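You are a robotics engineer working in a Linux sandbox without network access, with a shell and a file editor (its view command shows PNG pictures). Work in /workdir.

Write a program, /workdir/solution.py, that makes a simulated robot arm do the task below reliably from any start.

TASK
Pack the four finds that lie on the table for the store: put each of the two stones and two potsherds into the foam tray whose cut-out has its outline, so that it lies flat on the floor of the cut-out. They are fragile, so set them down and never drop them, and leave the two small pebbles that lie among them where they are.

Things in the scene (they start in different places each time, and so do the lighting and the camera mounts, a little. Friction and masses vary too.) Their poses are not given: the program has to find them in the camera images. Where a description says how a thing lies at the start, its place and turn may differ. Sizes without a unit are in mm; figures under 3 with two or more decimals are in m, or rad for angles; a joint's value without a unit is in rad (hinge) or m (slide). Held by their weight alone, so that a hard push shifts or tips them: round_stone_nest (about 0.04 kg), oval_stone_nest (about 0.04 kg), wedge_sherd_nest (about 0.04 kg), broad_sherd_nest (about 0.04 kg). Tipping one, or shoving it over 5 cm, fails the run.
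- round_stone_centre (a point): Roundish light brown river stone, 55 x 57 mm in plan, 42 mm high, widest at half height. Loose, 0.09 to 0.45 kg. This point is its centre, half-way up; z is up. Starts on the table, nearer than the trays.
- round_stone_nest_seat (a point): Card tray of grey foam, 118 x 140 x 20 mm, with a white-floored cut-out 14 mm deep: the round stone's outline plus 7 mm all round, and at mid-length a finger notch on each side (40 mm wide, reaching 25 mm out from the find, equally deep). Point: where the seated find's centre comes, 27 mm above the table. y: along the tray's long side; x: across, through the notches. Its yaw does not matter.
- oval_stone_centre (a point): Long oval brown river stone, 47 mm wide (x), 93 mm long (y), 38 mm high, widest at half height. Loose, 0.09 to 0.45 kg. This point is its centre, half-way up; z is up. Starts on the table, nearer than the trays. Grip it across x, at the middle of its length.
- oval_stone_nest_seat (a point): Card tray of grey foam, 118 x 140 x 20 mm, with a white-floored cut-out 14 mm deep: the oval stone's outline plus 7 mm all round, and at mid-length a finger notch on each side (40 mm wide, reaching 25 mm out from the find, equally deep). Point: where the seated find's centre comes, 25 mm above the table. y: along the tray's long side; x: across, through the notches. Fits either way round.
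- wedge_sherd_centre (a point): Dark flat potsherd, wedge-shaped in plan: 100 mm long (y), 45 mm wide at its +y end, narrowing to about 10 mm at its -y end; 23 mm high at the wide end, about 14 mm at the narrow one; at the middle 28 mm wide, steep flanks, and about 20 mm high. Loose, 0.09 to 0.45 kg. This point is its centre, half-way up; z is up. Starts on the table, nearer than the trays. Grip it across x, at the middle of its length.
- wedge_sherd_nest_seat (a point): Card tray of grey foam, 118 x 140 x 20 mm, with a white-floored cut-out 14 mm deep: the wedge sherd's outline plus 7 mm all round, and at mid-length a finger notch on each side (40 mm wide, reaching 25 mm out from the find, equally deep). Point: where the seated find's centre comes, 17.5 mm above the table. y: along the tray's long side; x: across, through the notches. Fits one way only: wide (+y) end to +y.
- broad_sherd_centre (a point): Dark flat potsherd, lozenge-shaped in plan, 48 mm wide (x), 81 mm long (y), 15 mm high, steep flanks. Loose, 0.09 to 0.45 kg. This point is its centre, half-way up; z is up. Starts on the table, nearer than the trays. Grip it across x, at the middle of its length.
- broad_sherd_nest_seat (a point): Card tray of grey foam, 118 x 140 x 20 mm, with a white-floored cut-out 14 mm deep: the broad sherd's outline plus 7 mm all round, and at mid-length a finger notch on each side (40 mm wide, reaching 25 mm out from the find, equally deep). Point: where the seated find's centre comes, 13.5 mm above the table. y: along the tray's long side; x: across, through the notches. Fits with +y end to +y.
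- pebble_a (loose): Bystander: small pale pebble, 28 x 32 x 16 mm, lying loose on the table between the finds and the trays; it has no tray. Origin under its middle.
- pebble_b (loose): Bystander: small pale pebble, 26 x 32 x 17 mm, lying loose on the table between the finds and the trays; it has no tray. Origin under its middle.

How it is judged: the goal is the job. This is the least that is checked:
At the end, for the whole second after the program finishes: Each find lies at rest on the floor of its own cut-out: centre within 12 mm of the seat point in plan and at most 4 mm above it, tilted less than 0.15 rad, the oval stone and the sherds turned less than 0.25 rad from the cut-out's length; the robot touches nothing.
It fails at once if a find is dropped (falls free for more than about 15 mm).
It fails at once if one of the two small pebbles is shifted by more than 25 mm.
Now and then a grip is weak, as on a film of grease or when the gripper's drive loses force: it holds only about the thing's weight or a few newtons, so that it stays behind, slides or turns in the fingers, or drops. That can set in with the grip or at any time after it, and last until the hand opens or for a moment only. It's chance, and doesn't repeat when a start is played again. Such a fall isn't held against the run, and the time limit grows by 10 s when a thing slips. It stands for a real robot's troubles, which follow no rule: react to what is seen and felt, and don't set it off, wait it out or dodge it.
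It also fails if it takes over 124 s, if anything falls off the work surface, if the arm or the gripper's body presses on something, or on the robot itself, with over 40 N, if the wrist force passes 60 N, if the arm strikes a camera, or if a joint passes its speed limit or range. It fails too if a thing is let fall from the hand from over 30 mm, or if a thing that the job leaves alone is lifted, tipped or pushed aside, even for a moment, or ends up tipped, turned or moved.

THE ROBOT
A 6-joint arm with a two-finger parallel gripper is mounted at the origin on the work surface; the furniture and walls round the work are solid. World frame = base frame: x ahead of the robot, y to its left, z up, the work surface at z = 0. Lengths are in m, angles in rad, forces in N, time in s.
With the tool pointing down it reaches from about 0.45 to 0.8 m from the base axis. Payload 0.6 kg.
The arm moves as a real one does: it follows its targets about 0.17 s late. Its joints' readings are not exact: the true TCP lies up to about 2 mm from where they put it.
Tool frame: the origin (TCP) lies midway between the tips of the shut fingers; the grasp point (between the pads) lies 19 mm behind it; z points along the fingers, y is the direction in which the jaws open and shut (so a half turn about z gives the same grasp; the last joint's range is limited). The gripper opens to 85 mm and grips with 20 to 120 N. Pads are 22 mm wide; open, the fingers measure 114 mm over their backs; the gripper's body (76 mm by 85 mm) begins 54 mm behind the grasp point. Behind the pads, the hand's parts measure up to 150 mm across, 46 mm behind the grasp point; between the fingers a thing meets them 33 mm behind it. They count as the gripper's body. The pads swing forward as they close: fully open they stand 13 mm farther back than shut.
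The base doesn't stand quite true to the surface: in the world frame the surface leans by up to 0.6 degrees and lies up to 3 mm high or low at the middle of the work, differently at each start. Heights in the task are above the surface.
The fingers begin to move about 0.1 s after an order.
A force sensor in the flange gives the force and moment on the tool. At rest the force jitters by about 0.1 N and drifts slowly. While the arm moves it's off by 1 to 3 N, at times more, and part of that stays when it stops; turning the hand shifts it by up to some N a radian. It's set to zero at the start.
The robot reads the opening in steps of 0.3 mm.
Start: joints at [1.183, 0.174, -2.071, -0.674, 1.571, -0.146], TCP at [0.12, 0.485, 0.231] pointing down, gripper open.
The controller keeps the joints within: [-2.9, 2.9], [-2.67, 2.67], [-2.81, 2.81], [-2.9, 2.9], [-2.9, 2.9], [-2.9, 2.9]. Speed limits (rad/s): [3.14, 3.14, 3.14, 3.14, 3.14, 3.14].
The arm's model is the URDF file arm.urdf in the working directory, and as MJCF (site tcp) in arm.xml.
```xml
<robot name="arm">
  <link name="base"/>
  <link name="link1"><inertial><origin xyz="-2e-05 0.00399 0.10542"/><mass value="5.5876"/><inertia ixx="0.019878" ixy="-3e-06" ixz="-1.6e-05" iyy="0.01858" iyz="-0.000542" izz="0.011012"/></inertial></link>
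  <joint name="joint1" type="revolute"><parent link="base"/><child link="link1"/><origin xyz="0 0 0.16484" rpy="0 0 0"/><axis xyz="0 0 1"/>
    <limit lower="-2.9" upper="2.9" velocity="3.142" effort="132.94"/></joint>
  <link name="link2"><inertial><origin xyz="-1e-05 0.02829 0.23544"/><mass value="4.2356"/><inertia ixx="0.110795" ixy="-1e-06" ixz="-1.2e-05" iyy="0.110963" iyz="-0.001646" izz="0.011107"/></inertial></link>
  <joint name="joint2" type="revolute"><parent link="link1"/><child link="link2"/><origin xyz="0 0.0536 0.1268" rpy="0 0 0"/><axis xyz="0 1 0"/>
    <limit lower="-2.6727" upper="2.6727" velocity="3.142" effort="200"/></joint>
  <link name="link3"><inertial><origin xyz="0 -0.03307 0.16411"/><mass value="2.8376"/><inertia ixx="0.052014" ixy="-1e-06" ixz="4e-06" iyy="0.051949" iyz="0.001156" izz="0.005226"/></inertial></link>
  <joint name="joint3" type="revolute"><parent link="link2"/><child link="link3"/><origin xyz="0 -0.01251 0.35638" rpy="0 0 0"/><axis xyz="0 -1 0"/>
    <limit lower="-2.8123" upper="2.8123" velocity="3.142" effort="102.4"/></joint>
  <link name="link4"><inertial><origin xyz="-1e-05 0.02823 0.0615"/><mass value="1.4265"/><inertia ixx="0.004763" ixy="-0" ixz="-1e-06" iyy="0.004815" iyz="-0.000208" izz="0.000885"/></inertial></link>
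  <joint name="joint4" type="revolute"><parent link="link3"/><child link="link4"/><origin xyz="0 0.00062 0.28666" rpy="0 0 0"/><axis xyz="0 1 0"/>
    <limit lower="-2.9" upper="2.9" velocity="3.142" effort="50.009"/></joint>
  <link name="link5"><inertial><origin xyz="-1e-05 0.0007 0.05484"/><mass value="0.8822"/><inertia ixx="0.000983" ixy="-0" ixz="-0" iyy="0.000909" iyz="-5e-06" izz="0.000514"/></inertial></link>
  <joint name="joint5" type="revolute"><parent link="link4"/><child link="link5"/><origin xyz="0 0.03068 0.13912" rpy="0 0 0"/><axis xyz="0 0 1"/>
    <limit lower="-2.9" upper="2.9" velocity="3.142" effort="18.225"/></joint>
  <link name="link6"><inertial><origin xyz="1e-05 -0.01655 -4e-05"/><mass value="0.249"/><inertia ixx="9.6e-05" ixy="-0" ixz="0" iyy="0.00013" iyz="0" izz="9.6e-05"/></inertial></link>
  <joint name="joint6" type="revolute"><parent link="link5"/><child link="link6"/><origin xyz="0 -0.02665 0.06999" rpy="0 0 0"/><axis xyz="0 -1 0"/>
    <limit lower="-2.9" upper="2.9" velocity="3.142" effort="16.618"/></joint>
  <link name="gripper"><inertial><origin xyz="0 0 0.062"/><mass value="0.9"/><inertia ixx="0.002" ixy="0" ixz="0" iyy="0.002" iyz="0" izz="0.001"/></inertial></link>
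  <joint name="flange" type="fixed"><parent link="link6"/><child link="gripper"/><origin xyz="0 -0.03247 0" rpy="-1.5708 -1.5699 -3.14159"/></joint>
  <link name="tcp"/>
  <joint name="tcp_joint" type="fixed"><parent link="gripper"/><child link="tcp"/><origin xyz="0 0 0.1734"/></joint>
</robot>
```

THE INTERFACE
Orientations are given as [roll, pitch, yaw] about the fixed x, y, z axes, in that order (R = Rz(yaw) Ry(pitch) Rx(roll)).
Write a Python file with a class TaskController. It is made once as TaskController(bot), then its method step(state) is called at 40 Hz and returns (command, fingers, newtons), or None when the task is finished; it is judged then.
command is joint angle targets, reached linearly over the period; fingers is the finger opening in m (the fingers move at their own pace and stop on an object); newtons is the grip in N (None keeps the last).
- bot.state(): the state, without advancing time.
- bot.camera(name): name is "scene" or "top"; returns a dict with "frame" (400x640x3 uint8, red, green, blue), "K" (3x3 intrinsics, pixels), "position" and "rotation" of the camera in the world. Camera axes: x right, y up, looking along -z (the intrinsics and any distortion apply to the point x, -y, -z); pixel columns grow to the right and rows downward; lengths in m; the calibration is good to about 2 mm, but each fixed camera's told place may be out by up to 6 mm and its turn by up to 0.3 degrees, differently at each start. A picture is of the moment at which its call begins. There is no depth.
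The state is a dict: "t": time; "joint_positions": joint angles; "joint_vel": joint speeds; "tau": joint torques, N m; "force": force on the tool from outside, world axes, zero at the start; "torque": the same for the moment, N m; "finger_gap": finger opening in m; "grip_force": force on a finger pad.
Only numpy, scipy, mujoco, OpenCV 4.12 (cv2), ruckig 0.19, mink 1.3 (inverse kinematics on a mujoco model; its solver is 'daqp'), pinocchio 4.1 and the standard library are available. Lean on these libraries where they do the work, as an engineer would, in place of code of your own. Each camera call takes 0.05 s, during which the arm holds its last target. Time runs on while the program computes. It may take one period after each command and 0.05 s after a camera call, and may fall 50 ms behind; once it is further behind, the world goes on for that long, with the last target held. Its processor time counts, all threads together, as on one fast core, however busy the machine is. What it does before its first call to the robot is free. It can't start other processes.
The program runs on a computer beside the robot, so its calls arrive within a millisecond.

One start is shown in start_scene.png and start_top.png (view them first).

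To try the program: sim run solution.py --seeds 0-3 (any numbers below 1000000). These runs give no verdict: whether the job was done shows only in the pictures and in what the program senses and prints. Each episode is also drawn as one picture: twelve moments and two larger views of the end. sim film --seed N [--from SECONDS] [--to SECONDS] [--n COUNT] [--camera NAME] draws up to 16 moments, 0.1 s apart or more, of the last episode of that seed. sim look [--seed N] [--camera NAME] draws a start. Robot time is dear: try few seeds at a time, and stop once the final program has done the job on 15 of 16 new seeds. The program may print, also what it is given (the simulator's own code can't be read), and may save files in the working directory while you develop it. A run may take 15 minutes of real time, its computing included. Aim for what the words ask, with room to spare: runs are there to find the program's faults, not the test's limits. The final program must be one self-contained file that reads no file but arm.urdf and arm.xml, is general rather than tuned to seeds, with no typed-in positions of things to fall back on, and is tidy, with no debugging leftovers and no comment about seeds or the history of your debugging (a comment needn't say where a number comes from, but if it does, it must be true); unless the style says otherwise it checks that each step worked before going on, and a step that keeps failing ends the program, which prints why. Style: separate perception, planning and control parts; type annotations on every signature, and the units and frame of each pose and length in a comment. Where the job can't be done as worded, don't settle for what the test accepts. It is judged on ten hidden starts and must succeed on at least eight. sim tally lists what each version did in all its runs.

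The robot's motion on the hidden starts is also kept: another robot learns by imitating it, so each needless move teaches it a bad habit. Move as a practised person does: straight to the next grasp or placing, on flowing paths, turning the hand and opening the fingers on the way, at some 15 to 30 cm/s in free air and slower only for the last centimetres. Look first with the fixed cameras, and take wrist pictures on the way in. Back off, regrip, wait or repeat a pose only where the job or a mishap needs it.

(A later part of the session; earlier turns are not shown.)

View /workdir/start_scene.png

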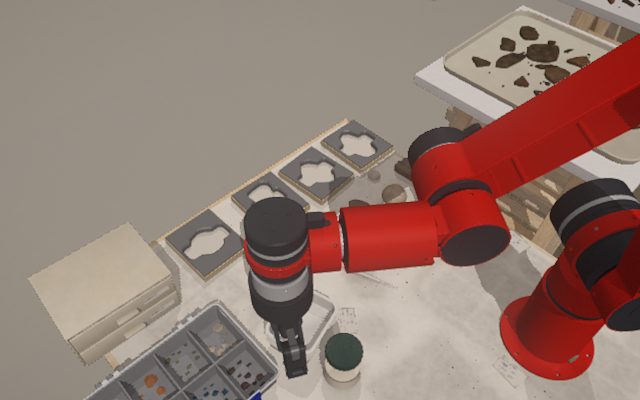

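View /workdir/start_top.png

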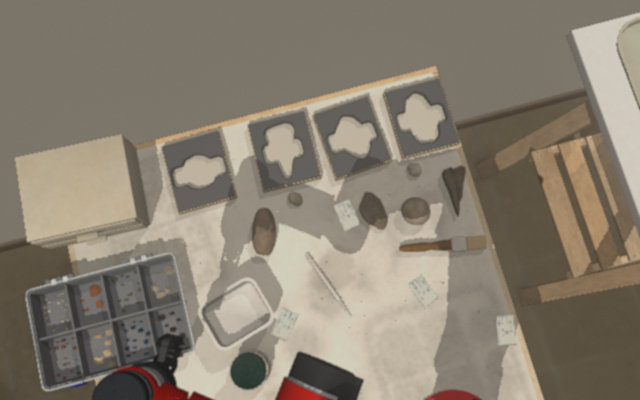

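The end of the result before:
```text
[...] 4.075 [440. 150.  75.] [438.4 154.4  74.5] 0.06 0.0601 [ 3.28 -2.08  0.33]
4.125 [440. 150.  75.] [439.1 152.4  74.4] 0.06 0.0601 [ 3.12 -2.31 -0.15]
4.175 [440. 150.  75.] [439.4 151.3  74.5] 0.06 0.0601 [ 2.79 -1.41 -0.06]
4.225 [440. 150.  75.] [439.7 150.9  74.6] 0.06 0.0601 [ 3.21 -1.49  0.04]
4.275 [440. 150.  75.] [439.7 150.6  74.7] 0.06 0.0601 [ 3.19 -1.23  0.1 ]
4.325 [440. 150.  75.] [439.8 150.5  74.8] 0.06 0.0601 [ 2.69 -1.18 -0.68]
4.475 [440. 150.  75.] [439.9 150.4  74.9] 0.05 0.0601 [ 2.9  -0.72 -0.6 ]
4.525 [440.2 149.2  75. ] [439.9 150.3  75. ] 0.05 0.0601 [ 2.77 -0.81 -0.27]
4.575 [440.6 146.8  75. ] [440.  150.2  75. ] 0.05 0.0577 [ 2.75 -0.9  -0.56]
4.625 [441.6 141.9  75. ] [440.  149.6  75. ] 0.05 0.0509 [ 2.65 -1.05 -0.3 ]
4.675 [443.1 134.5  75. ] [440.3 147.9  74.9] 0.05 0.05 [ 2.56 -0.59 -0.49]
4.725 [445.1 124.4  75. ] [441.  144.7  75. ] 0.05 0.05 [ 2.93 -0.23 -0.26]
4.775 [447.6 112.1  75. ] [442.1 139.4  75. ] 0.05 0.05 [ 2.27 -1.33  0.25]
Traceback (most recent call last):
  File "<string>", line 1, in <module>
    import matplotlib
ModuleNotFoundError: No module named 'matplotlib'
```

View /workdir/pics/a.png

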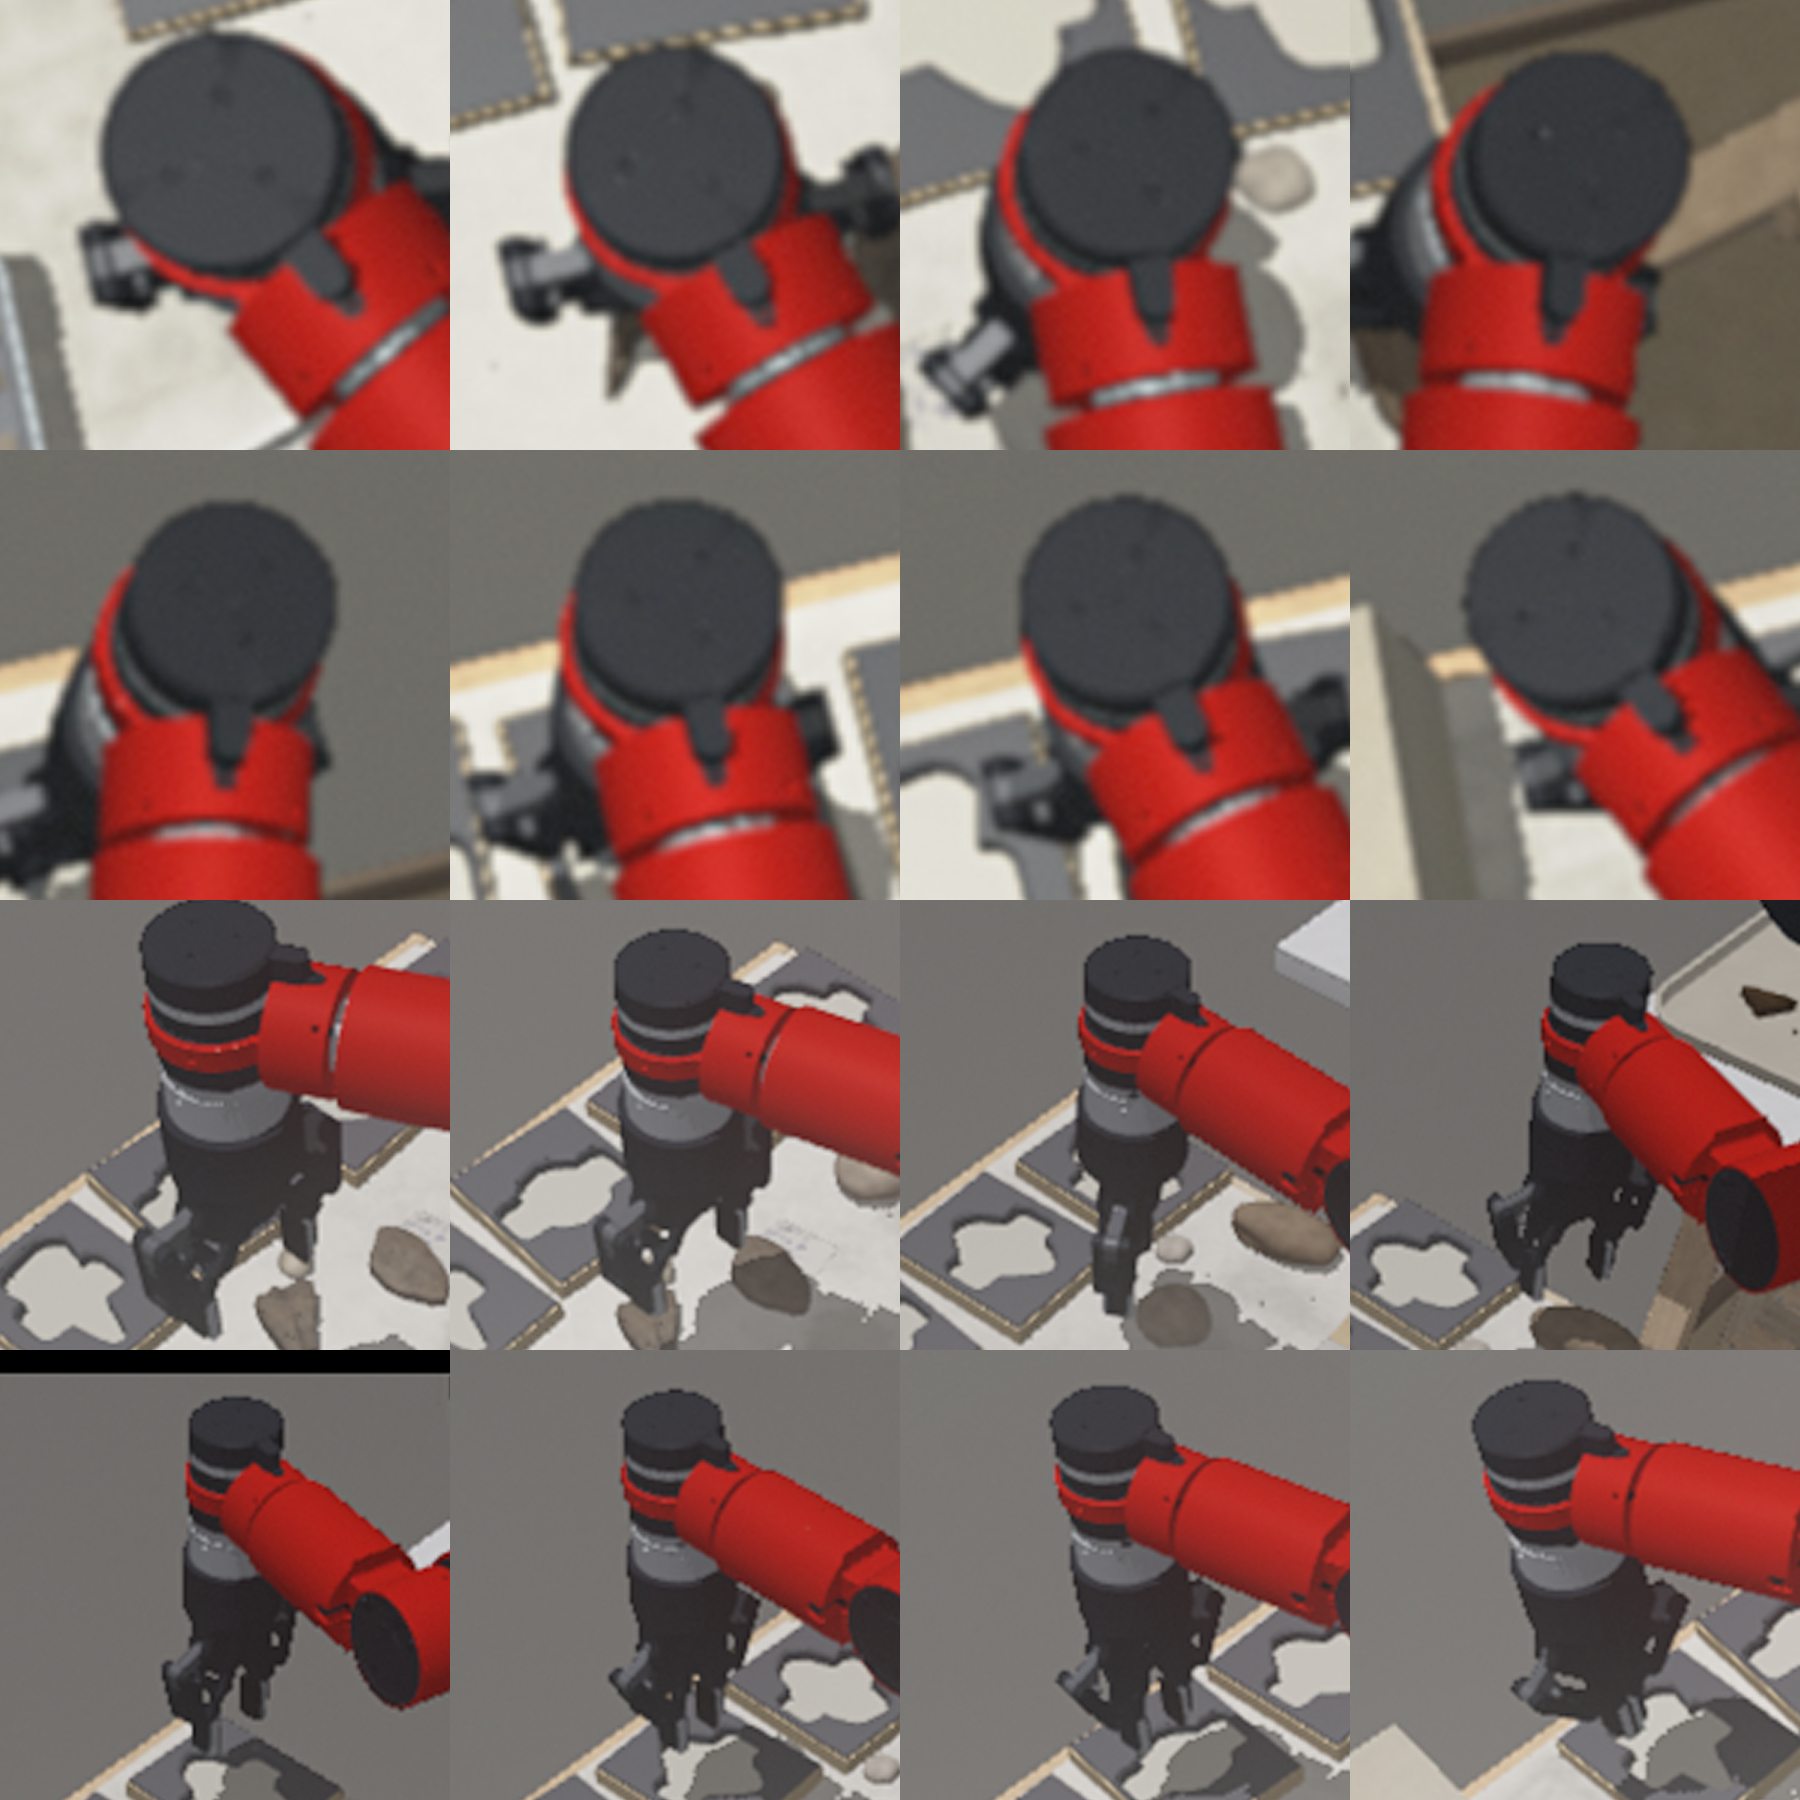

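```bash
cd /workdir; cat > learn.py <<'E'
from util import *
# rough blobs -> aligned averages
def crop(c,pose,z,h=80,res=.4):
    g=np.arange(-h,h,res)/1e3+res/2e3;X,Y=np.meshgrid(g,-g)   # object x right, y up
    x,y,a=pose;co,si=np.cos(a),np.sin(a)
    P=np.stack([x+co*X-si*Y,y+si*X+co*Y,X*0+z],-1);u=proj(c,P).astype('f4')
    return cv2.remap(c['frame'],u[...,0],u[...,1],cv2.INTER_CUBIC)
def blobs(m,lo,hi):
    n,l,st,ce=cv2.connectedComponentsWithStats(m.astype('u1'))
    for i in range(1,n):
        if lo<st[i,4]<hi:
            r,cc=np.nonzero(l==i);yield np.c_[.75-r/1e3,.62-cc/1e3]
def align(c,pose,z,ref,mask):
    for it in range(2):
        g=cv2.cvtColor(crop(c,pose,z),cv2.COLOR_RGB2GRAY).astype('f4')
        W=np.eye(2,3,dtype='f4')
        try: cc,W=cv2.findTransformECC(ref,g,W,cv2.MOTION_EUCLIDEAN,(3,60,1e-5),mask,9)
        except cv2.error: return pose,0
        d=(W@[199.5,199.5,1]-199.5)*.4e-3*[1,-1];a=pose[2]
        pose=np.array([pose[0]+np.cos(a)*d[0]-np.sin(a)*d[1],pose[1]+np.sin(a)*d[0]+np.cos(a)*d[1],a-np.arctan2(W[1,0],W[0,0])])
    return pose,cc
if __name__=='__main__':
  T={k:[] for k in 'rowb'};F={k:[] for k in 'rowb'};Z=dict(r=.021,o=.019,w=.011,b=.0075)
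  for s in range(16):
    c=load(s)['top'];im=rect(c,.013,.25,.75,-.08,.62).astype('f4');g=im.mean(2);t=np.percentile(g,85)
    m=cv2.morphologyEx((g>.82*t).astype('u1'),cv2.MORPH_OPEN,np.ones((5,5)))
    for P in blobs(m,4000,8000):
        ce=P.mean(0);A=len(P);Q=(P-ce)@np.array([[np.sin(.26),np.cos(.26)],[-np.cos(.26),np.sin(.26)]]);w,l=np.ptp(Q,axis=0)
        k='r' if l<.08 else 'w' if w<.089 else 'o' if l>.098 else 'b'
        T[k].append([c,np.r_[ce,.26-np.pi/2]])
    m=cv2.morphologyEx((g<.72*t).astype('u1'),cv2.MORPH_OPEN,np.ones((3,3)))
    for P in blobs(m,1800,4000):
        ce=P.mean(0);e,v=np.linalg.eigh(np.cov(P.T));y=v[:,1]*np.sign(v[:,1]@[.97,.26]);Q=(P-ce)@np.c_[[y[1],-y[0]],y];w,l=np.ptp(Q,axis=0)
        if l>.11 or ce[0]<.3 or ce[0]>.5 or ce[1]>.4 or ce[1]<-.05: continue
        k='r' if l<.066 else 'w' if len(P)/(w*l)<.6 else 'o' if l>.087 else 'b'
        pose=np.r_[ce,np.arctan2(y[1],y[0])-np.pi/2]
        u=proj(c,np.r_[ce,.013]);F[k].append([c,pose]);pose[:2]+=(c['position'][:2]-ce)*(Z[k]-.013)/1.34
  rows=[];out={}
  for nm,D in(('T',T),('F',F)):
    row=[]
    for k,L in D.items():
        z=.013 if nm=='T' else Z[k]
        ref=cv2.cvtColor(crop(*L[0],z),cv2.COLOR_RGB2GRAY).astype('f4')
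        mask=np.zeros((400,400),'u1');cv2.ellipse(mask,(200,200),(145,160) if nm=='T' else (90,90 if k=='r' else 175),0,0,360,1,-1)
        for it in range(2):
            cs=[]
            for e in L: e[1],cc=align(*e,z,ref,mask);cs.append(cc)
            av=np.mean([crop(*e,z) for e,cc in zip(L,cs) if cc>.85],0).astype('f4');ref=av.mean(2)
        print(nm,k,len(L),np.round(cs,2));row.append(av);out[nm+k]=av
    rows.append(np.hstack(row))
  pickle.dump(out,open('data/avg.pkl','wb'))
  cv2.imwrite('pics/a.png',np.vstack(rows)[...,::-1])
E
python learn.py
```

View /workdir/pics/a.png

```text
T r 15 [1.   1.   0.99 0.99 1.   1.   0.99 1.   1.   0.98 0.99 1.   1.   0.99
 0.99]
T o 14 [0.99 0.99 0.99 1.   1.   0.99 0.99 0.98 0.98 1.   1.   1.   0.99 0.98]
T w 19 [0.99 0.99 0.73 0.99 0.73 0.99 1.   1.   0.99 0.99 0.99 0.98 0.99 0.77
 0.97 1.   1.   0.99 1.  ]
T b 15 [0.99 1.   0.99 0.99 0.99 0.98 0.99 1.   0.98 0.99 0.96 0.99 0.99 0.99
 0.99]
F r 13 [0.98 0.95 0.98 0.98 0.94 0.92 0.98 0.97 0.91 0.91 0.98 0.97 0.9 ]
F o 30 [0.98 0.61 0.62 0.99 0.67 0.61 0.98 0.98 0.63 0.98 0.59 0.63 0.99 0.65
 0.99 0.62 0.98 0.97 0.67 0.99 0.65 0.74 0.99 0.63 0.99 0.69 0.66 0.98
 0.98 0.62]
Traceback (most recent call last):
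  File "/workdir/learn.py", line 43, in <module>
    ref=cv2.cvtColor(crop(*L[0],z),cv2.COLOR_RGB2GRAY).astype('f4')
                           ~^^^
IndexError: list index out of range
```

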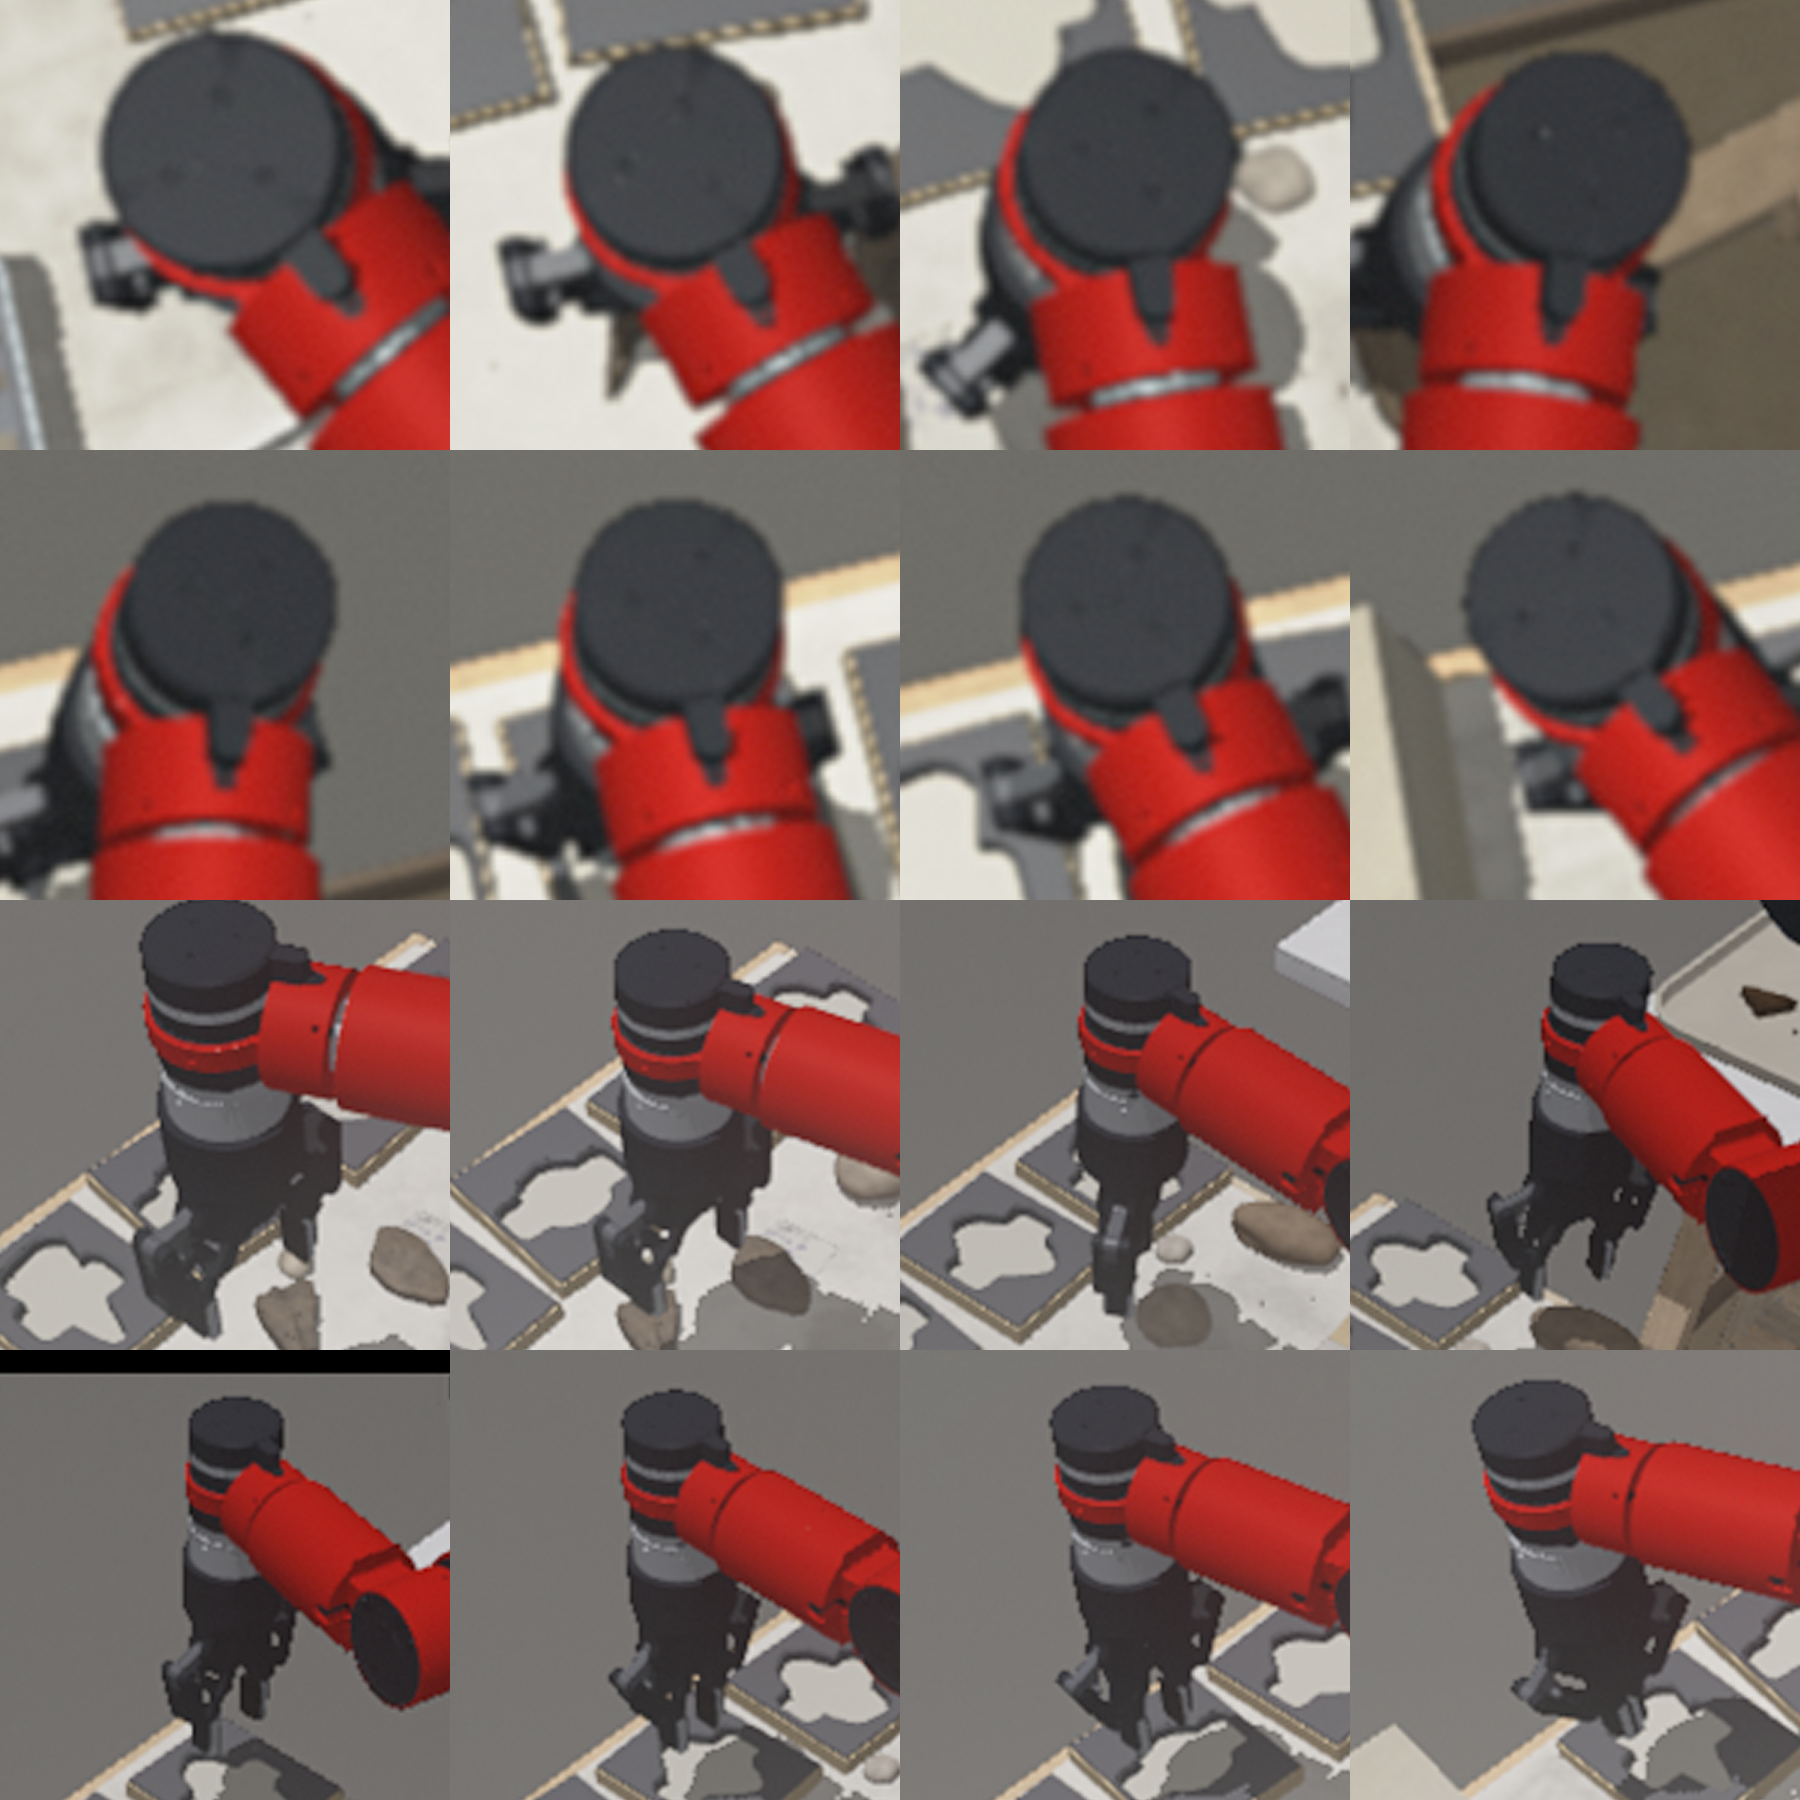

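```bash
cd /workdir; sed -i "s|len(P)/(w\*l)<.6 |len(P)/(w*l*1e6)<.62 |" learn.py; python learn.py
```

View /workdir/pics/a.png

```text
T r 15 [1.   1.   0.99 0.99 1.   1.   0.99 1.   1.   0.98 0.99 1.   1.   0.99
 0.99]
T o 14 [0.99 0.99 0.99 1.   1.   0.99 0.99 0.98 0.98 1.   1.   1.   0.99 0.98]
T w 19 [0.99 0.99 0.73 0.99 0.73 0.99 1.   1.   0.99 0.99 0.99 0.98 0.99 0.77
 0.97 1.   1.   0.99 1.  ]
T b 15 [0.99 1.   0.99 0.99 0.99 0.98 0.99 1.   0.98 0.99 0.96 0.99 0.99 0.99
 0.99]
F r 13 [0.98 0.95 0.98 0.98 0.94 0.92 0.98 0.97 0.91 0.91 0.98 0.97 0.9 ]
F o 15 [0.98 0.99 0.98 0.98 0.98 0.99 0.99 0.98 0.97 0.99 0.74 0.99 0.99 0.98
 0.98]
F w 15 [0.97 0.98 0.94 0.98 0.99 0.95 0.98 0.99 0.98 0.99 0.99 0.98 0.99 0.99
 0.98]
F b 18 [0.99 0.99 0.98 0.82 1.   1.   1.   1.   1.   1.   0.99 0.99 0.83 0.98
 1.   0.99 0.99 1.  ]
[ WARN:0@48.441] global loadsave.cpp:1063 imwrite_ Unsupported depth image for selected encoder is fallbacked to CV_8U.
```

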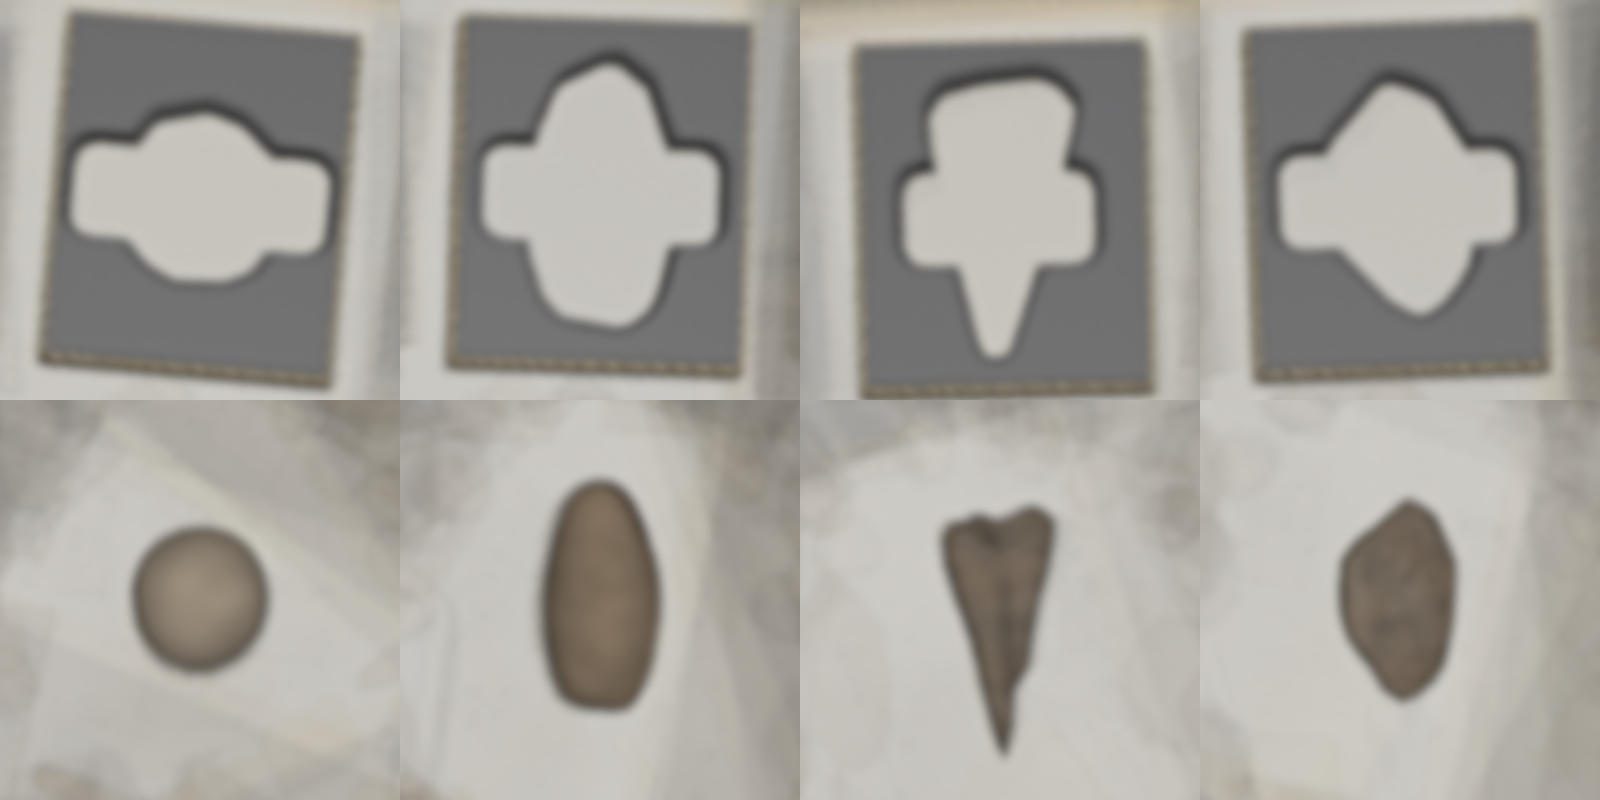

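```bash
cd /workdir; cat > learn2.py <<'E'
from util import *
from scipy.optimize import least_squares
av=pickle.load(open('data/avg.pkl','rb'))
def cont(m):
    cs,_=cv2.findContours(m.astype('u1'),cv2.RETR_LIST,cv2.CHAIN_APPROX_NONE)
    c=min([c for c in cs if cv2.pointPolygonTest(c,(800,800),0)>0],key=cv2.contourArea)[:,0].astype(float)
    P=(c-799.5)*.1*[1,-1]
    from scipy.ndimage import gaussian_filter1d as G
    P=G(P,5,axis=0,mode='wrap')
    if cv2.contourArea(P.astype('f4'),True)<0:P=P[::-1]
    return P
def nrm(P):
    t=np.roll(P,-8,0)-np.roll(P,8,0);n=np.c_[t[:,1],-t[:,0]];return n/np.linalg.norm(n,axis=1)[:,None]
def rot(a): return np.array([[np.cos(a),-np.sin(a)],[np.sin(a),np.cos(a)]])
def sd(P,Q): P=P.astype('f4');return np.array([cv2.pointPolygonTest(P,(float(x),float(y)),True) for x,y in Q])
ims=[];O={}
for k in 'rowb':
    g=cv2.resize(av['T'+k].mean(2),(1600,1600),interpolation=cv2.INTER_CUBIC)
    C=cont(g>146);n=nrm(C);C=C+n*(7*np.hypot(n[:,0]*.11,n[:,1]*.24))[:,None]
    m=cv2.morphologyEx((g<150).astype('u1'),cv2.MORPH_OPEN,np.ones((21,21)));_,l=cv2.connectedComponents(m);r,c=np.nonzero(l==l[1400,600])
    (cx,cy),(w,h),a=cv2.minAreaRect(((np.c_[c,r]-799.5)*.1*[1,-1]).astype('f4'));a=np.radians((a+45)%90-45)
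    C=(C-[cx,cy+.75])@rot(a)
    nl=C[(C[:,0]<C[:,0].min()+11)&(C[:,0]>C[:,0].min()+9)&(abs(C[:,1])<25)];nr=C[(C[:,0]>C[:,0].max()-11)&(C[:,0]<C[:,0].max()-9)&(abs(C[:,1])<25)]
    print(k,'rect',round(w,1),round(h,1),round(a,3),'bbox',C.min(0).round(1),C.max(0).round(1),'notch',np.round([nl[:,1].min(),nl[:,1].max(),nr[:,1].min(),nr[:,1].max()],1))
    g=cv2.resize(av['F'+k].mean(2),(1600,1600),interpolation=cv2.INTER_CUBIC);F=cont(g<140)
    if k in'wb': n=nrm(F);F=F-n*(4*np.hypot(n[:,0]*.1,n[:,1]*.14))[:,None]
    H=cv2.convexHull(F.astype('f4'))[:,0];Cs=C[abs(C[:,1])>23][::25]
    f=least_squares(lambda p:sd(H@rot(p[2]).T+p[:2],Cs)+p[3],[0,0,-.0 if k!='b' else .2,7],diff_step=None,x_scale=[1,1,.02,1],jac=lambda p:np.array([(sd(H@rot(q[2]).T+q[:2],Cs)+q[3]-sd(H@rot(p[2]).T+p[:2],Cs)-p[3])/e for e,q in[(e,p+np.eye(4)[i]*e) for i,e in enumerate([.1,.1,.003,.1])]]).T)
    F=F@rot(f.x[2]).T+f.x[:2];print('  fit',f.x.round(2),f.fun.std().round(2),F.min(0).round(1),F.max(0).round(1))
    b=F[abs(F[:,1])<11];print('  pad band',b[b[:,0].argmin()].round(1),b[b[:,0].argmax()].round(1))
    Fp=cv2.approxPolyDP(F.astype('f4'),.4,True)[:,0];Cp=cv2.approxPolyDP(C.astype('f4'),.6,True)[:,0];O[k]=(Fp,Cp)
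    im=np.full((600,480,3),255,'u1')
    for P,col in((Fp,(0,0,255)),(Cp,(0,0,0)),(np.array([[-11,-0],[11,0]]),(0,200,0)),(np.array([[-50,-11],[50,-11],[50,11],[-50,11]]),(255,0,0))):cv2.polylines(im,[(P*[4,-4]+[240,300]).astype('i4')],True,col)
    ims.append(im);print('  F',np.round(Fp.astype(float),1).tolist());print('  C',len(Cp))
pickle.dump(O,open('data/out.pkl','wb'));cv2.imwrite('pics/a.png',np.hstack(ims))
E
python learn2.py
```

View /workdir/pics/a.png

```text
r rect 143.3 119.0 -0.088 bbox [-51.4 -34.6] [51.8 34.8] notch [-20.3  19.9 -20.3  19.8]
  fit [ 0.   -0.28  0.53  5.81] 0.5 [-28.1 -29.7] [27.6 28.7]
  pad band [-28.1   1.6] [27.6 -0.4]
  F [[-14.6, 24.7], [-18.9, 21.6], [-22.4, 17.8], [-25.3, 13.2], [-27.1, 8.3], [-28.0, 3.5], [-27.8, -2.1], [-26.9, -6.6], [-25.1, -11.3], [-17.3, -21.5], [-12.3, -25.4], [-8.1, -27.5], [-2.6, -29.3], [1.3, -29.7], [9.7, -28.4], [12.1, -27.5], [16.8, -24.8], [19.7, -22.2], [24.5, -15.0], [26.4, -10.3], [27.5, 1.5], [26.0, 8.2], [24.2, 12.3], [21.7, 16.4], [16.9, 21.6], [11.2, 25.5], [6.4, 27.6], [2.1, 28.5], [-3.4, 28.6], [-10.9, 26.7]]
  C 29
o rect 143.4 120.0 -0.032 bbox [-47.7 -53.7] [47.5 53. ] notch [-20.2  19.9 -20.3  19.8]
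  fit [ 0.23 -2.26  0.02  6.01] 0.66 [-23.9 -46.8] [24.7 45.5]
  pad band [-23.9  -2.1] [24.7 -2.5]
  F [[-1.4, 45.4], [-6.2, 44.3], [-10.5, 41.7], [-14.8, 36.9], [-17.2, 32.2], [-20.1, 22.0], [-23.2, 6.2], [-23.9, -2.1], [-23.3, -15.7], [-19.7, -32.0], [-15.1, -41.4], [-11.8, -43.9], [-7.4, -45.7], [6.5, -46.8], [11.0, -45.9], [14.3, -43.5], [17.4, -38.7], [20.6, -31.2], [22.3, -24.7], [24.4, -9.2], [24.3, 4.0], [22.4, 14.2], [18.7, 25.5], [13.5, 36.8], [10.3, 41.0], [6.6, 43.9], [3.4, 45.1]]
  C 32
w rect 119.1 143.6 0.021 bbox [-40.6 -56.5] [36.8 56.1] notch [-20.   19.9 -20.1  20.2]
  fit [-1.36 13.11 -0.07  7.03] 0.65 [-22.7 -47.1] [22.3 48.7]
  pad band [-17.9  11. ] [14.1 11. ]
  F [[14.6, 48.7], [11.2, 48.4], [1.8, 45.0], [-1.3, 45.2], [-7.6, 47.1], [-17.5, 44.7], [-20.6, 42.8], [-22.5, 39.0], [-21.8, 26.3], [-14.2, -2.3], [-11.4, -20.1], [-6.9, -41.8], [-5.8, -45.4], [-4.1, -47.1], [-2.4, -45.8], [-0.2, -38.9], [2.1, -23.5], [8.5, -12.3], [13.4, 8.7], [18.9, 24.7], [21.6, 35.3], [22.3, 40.7], [21.8, 43.2], [18.6, 46.7]]
  C 35
b rect 120.1 143.6 0.035 bbox [-47.3 -47.4] [48.1 46.8] notch [-20.2  19.9 -20.1  19.8]
  fit [ 1.46 -0.02  0.14  7.22] 0.32 [-23.5 -39.2] [23.2 39.2]
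  pad band [-23.5  10.3] [23.2 -7.9]
  F [[-0.4, 39.2], [-3.6, 37.3], [-20.2, 18.7], [-23.4, 11.8], [-23.1, 1.8], [-20.8, -9.3], [-16.0, -18.6], [-0.1, -35.7], [4.9, -38.5], [8.3, -39.2], [12.7, -37.0], [16.1, -33.6], [19.4, -29.3], [22.1, -22.9], [23.2, -7.8], [21.9, 12.1], [20.2, 19.3], [11.3, 33.7], [5.9, 37.5]]
  C 31
```

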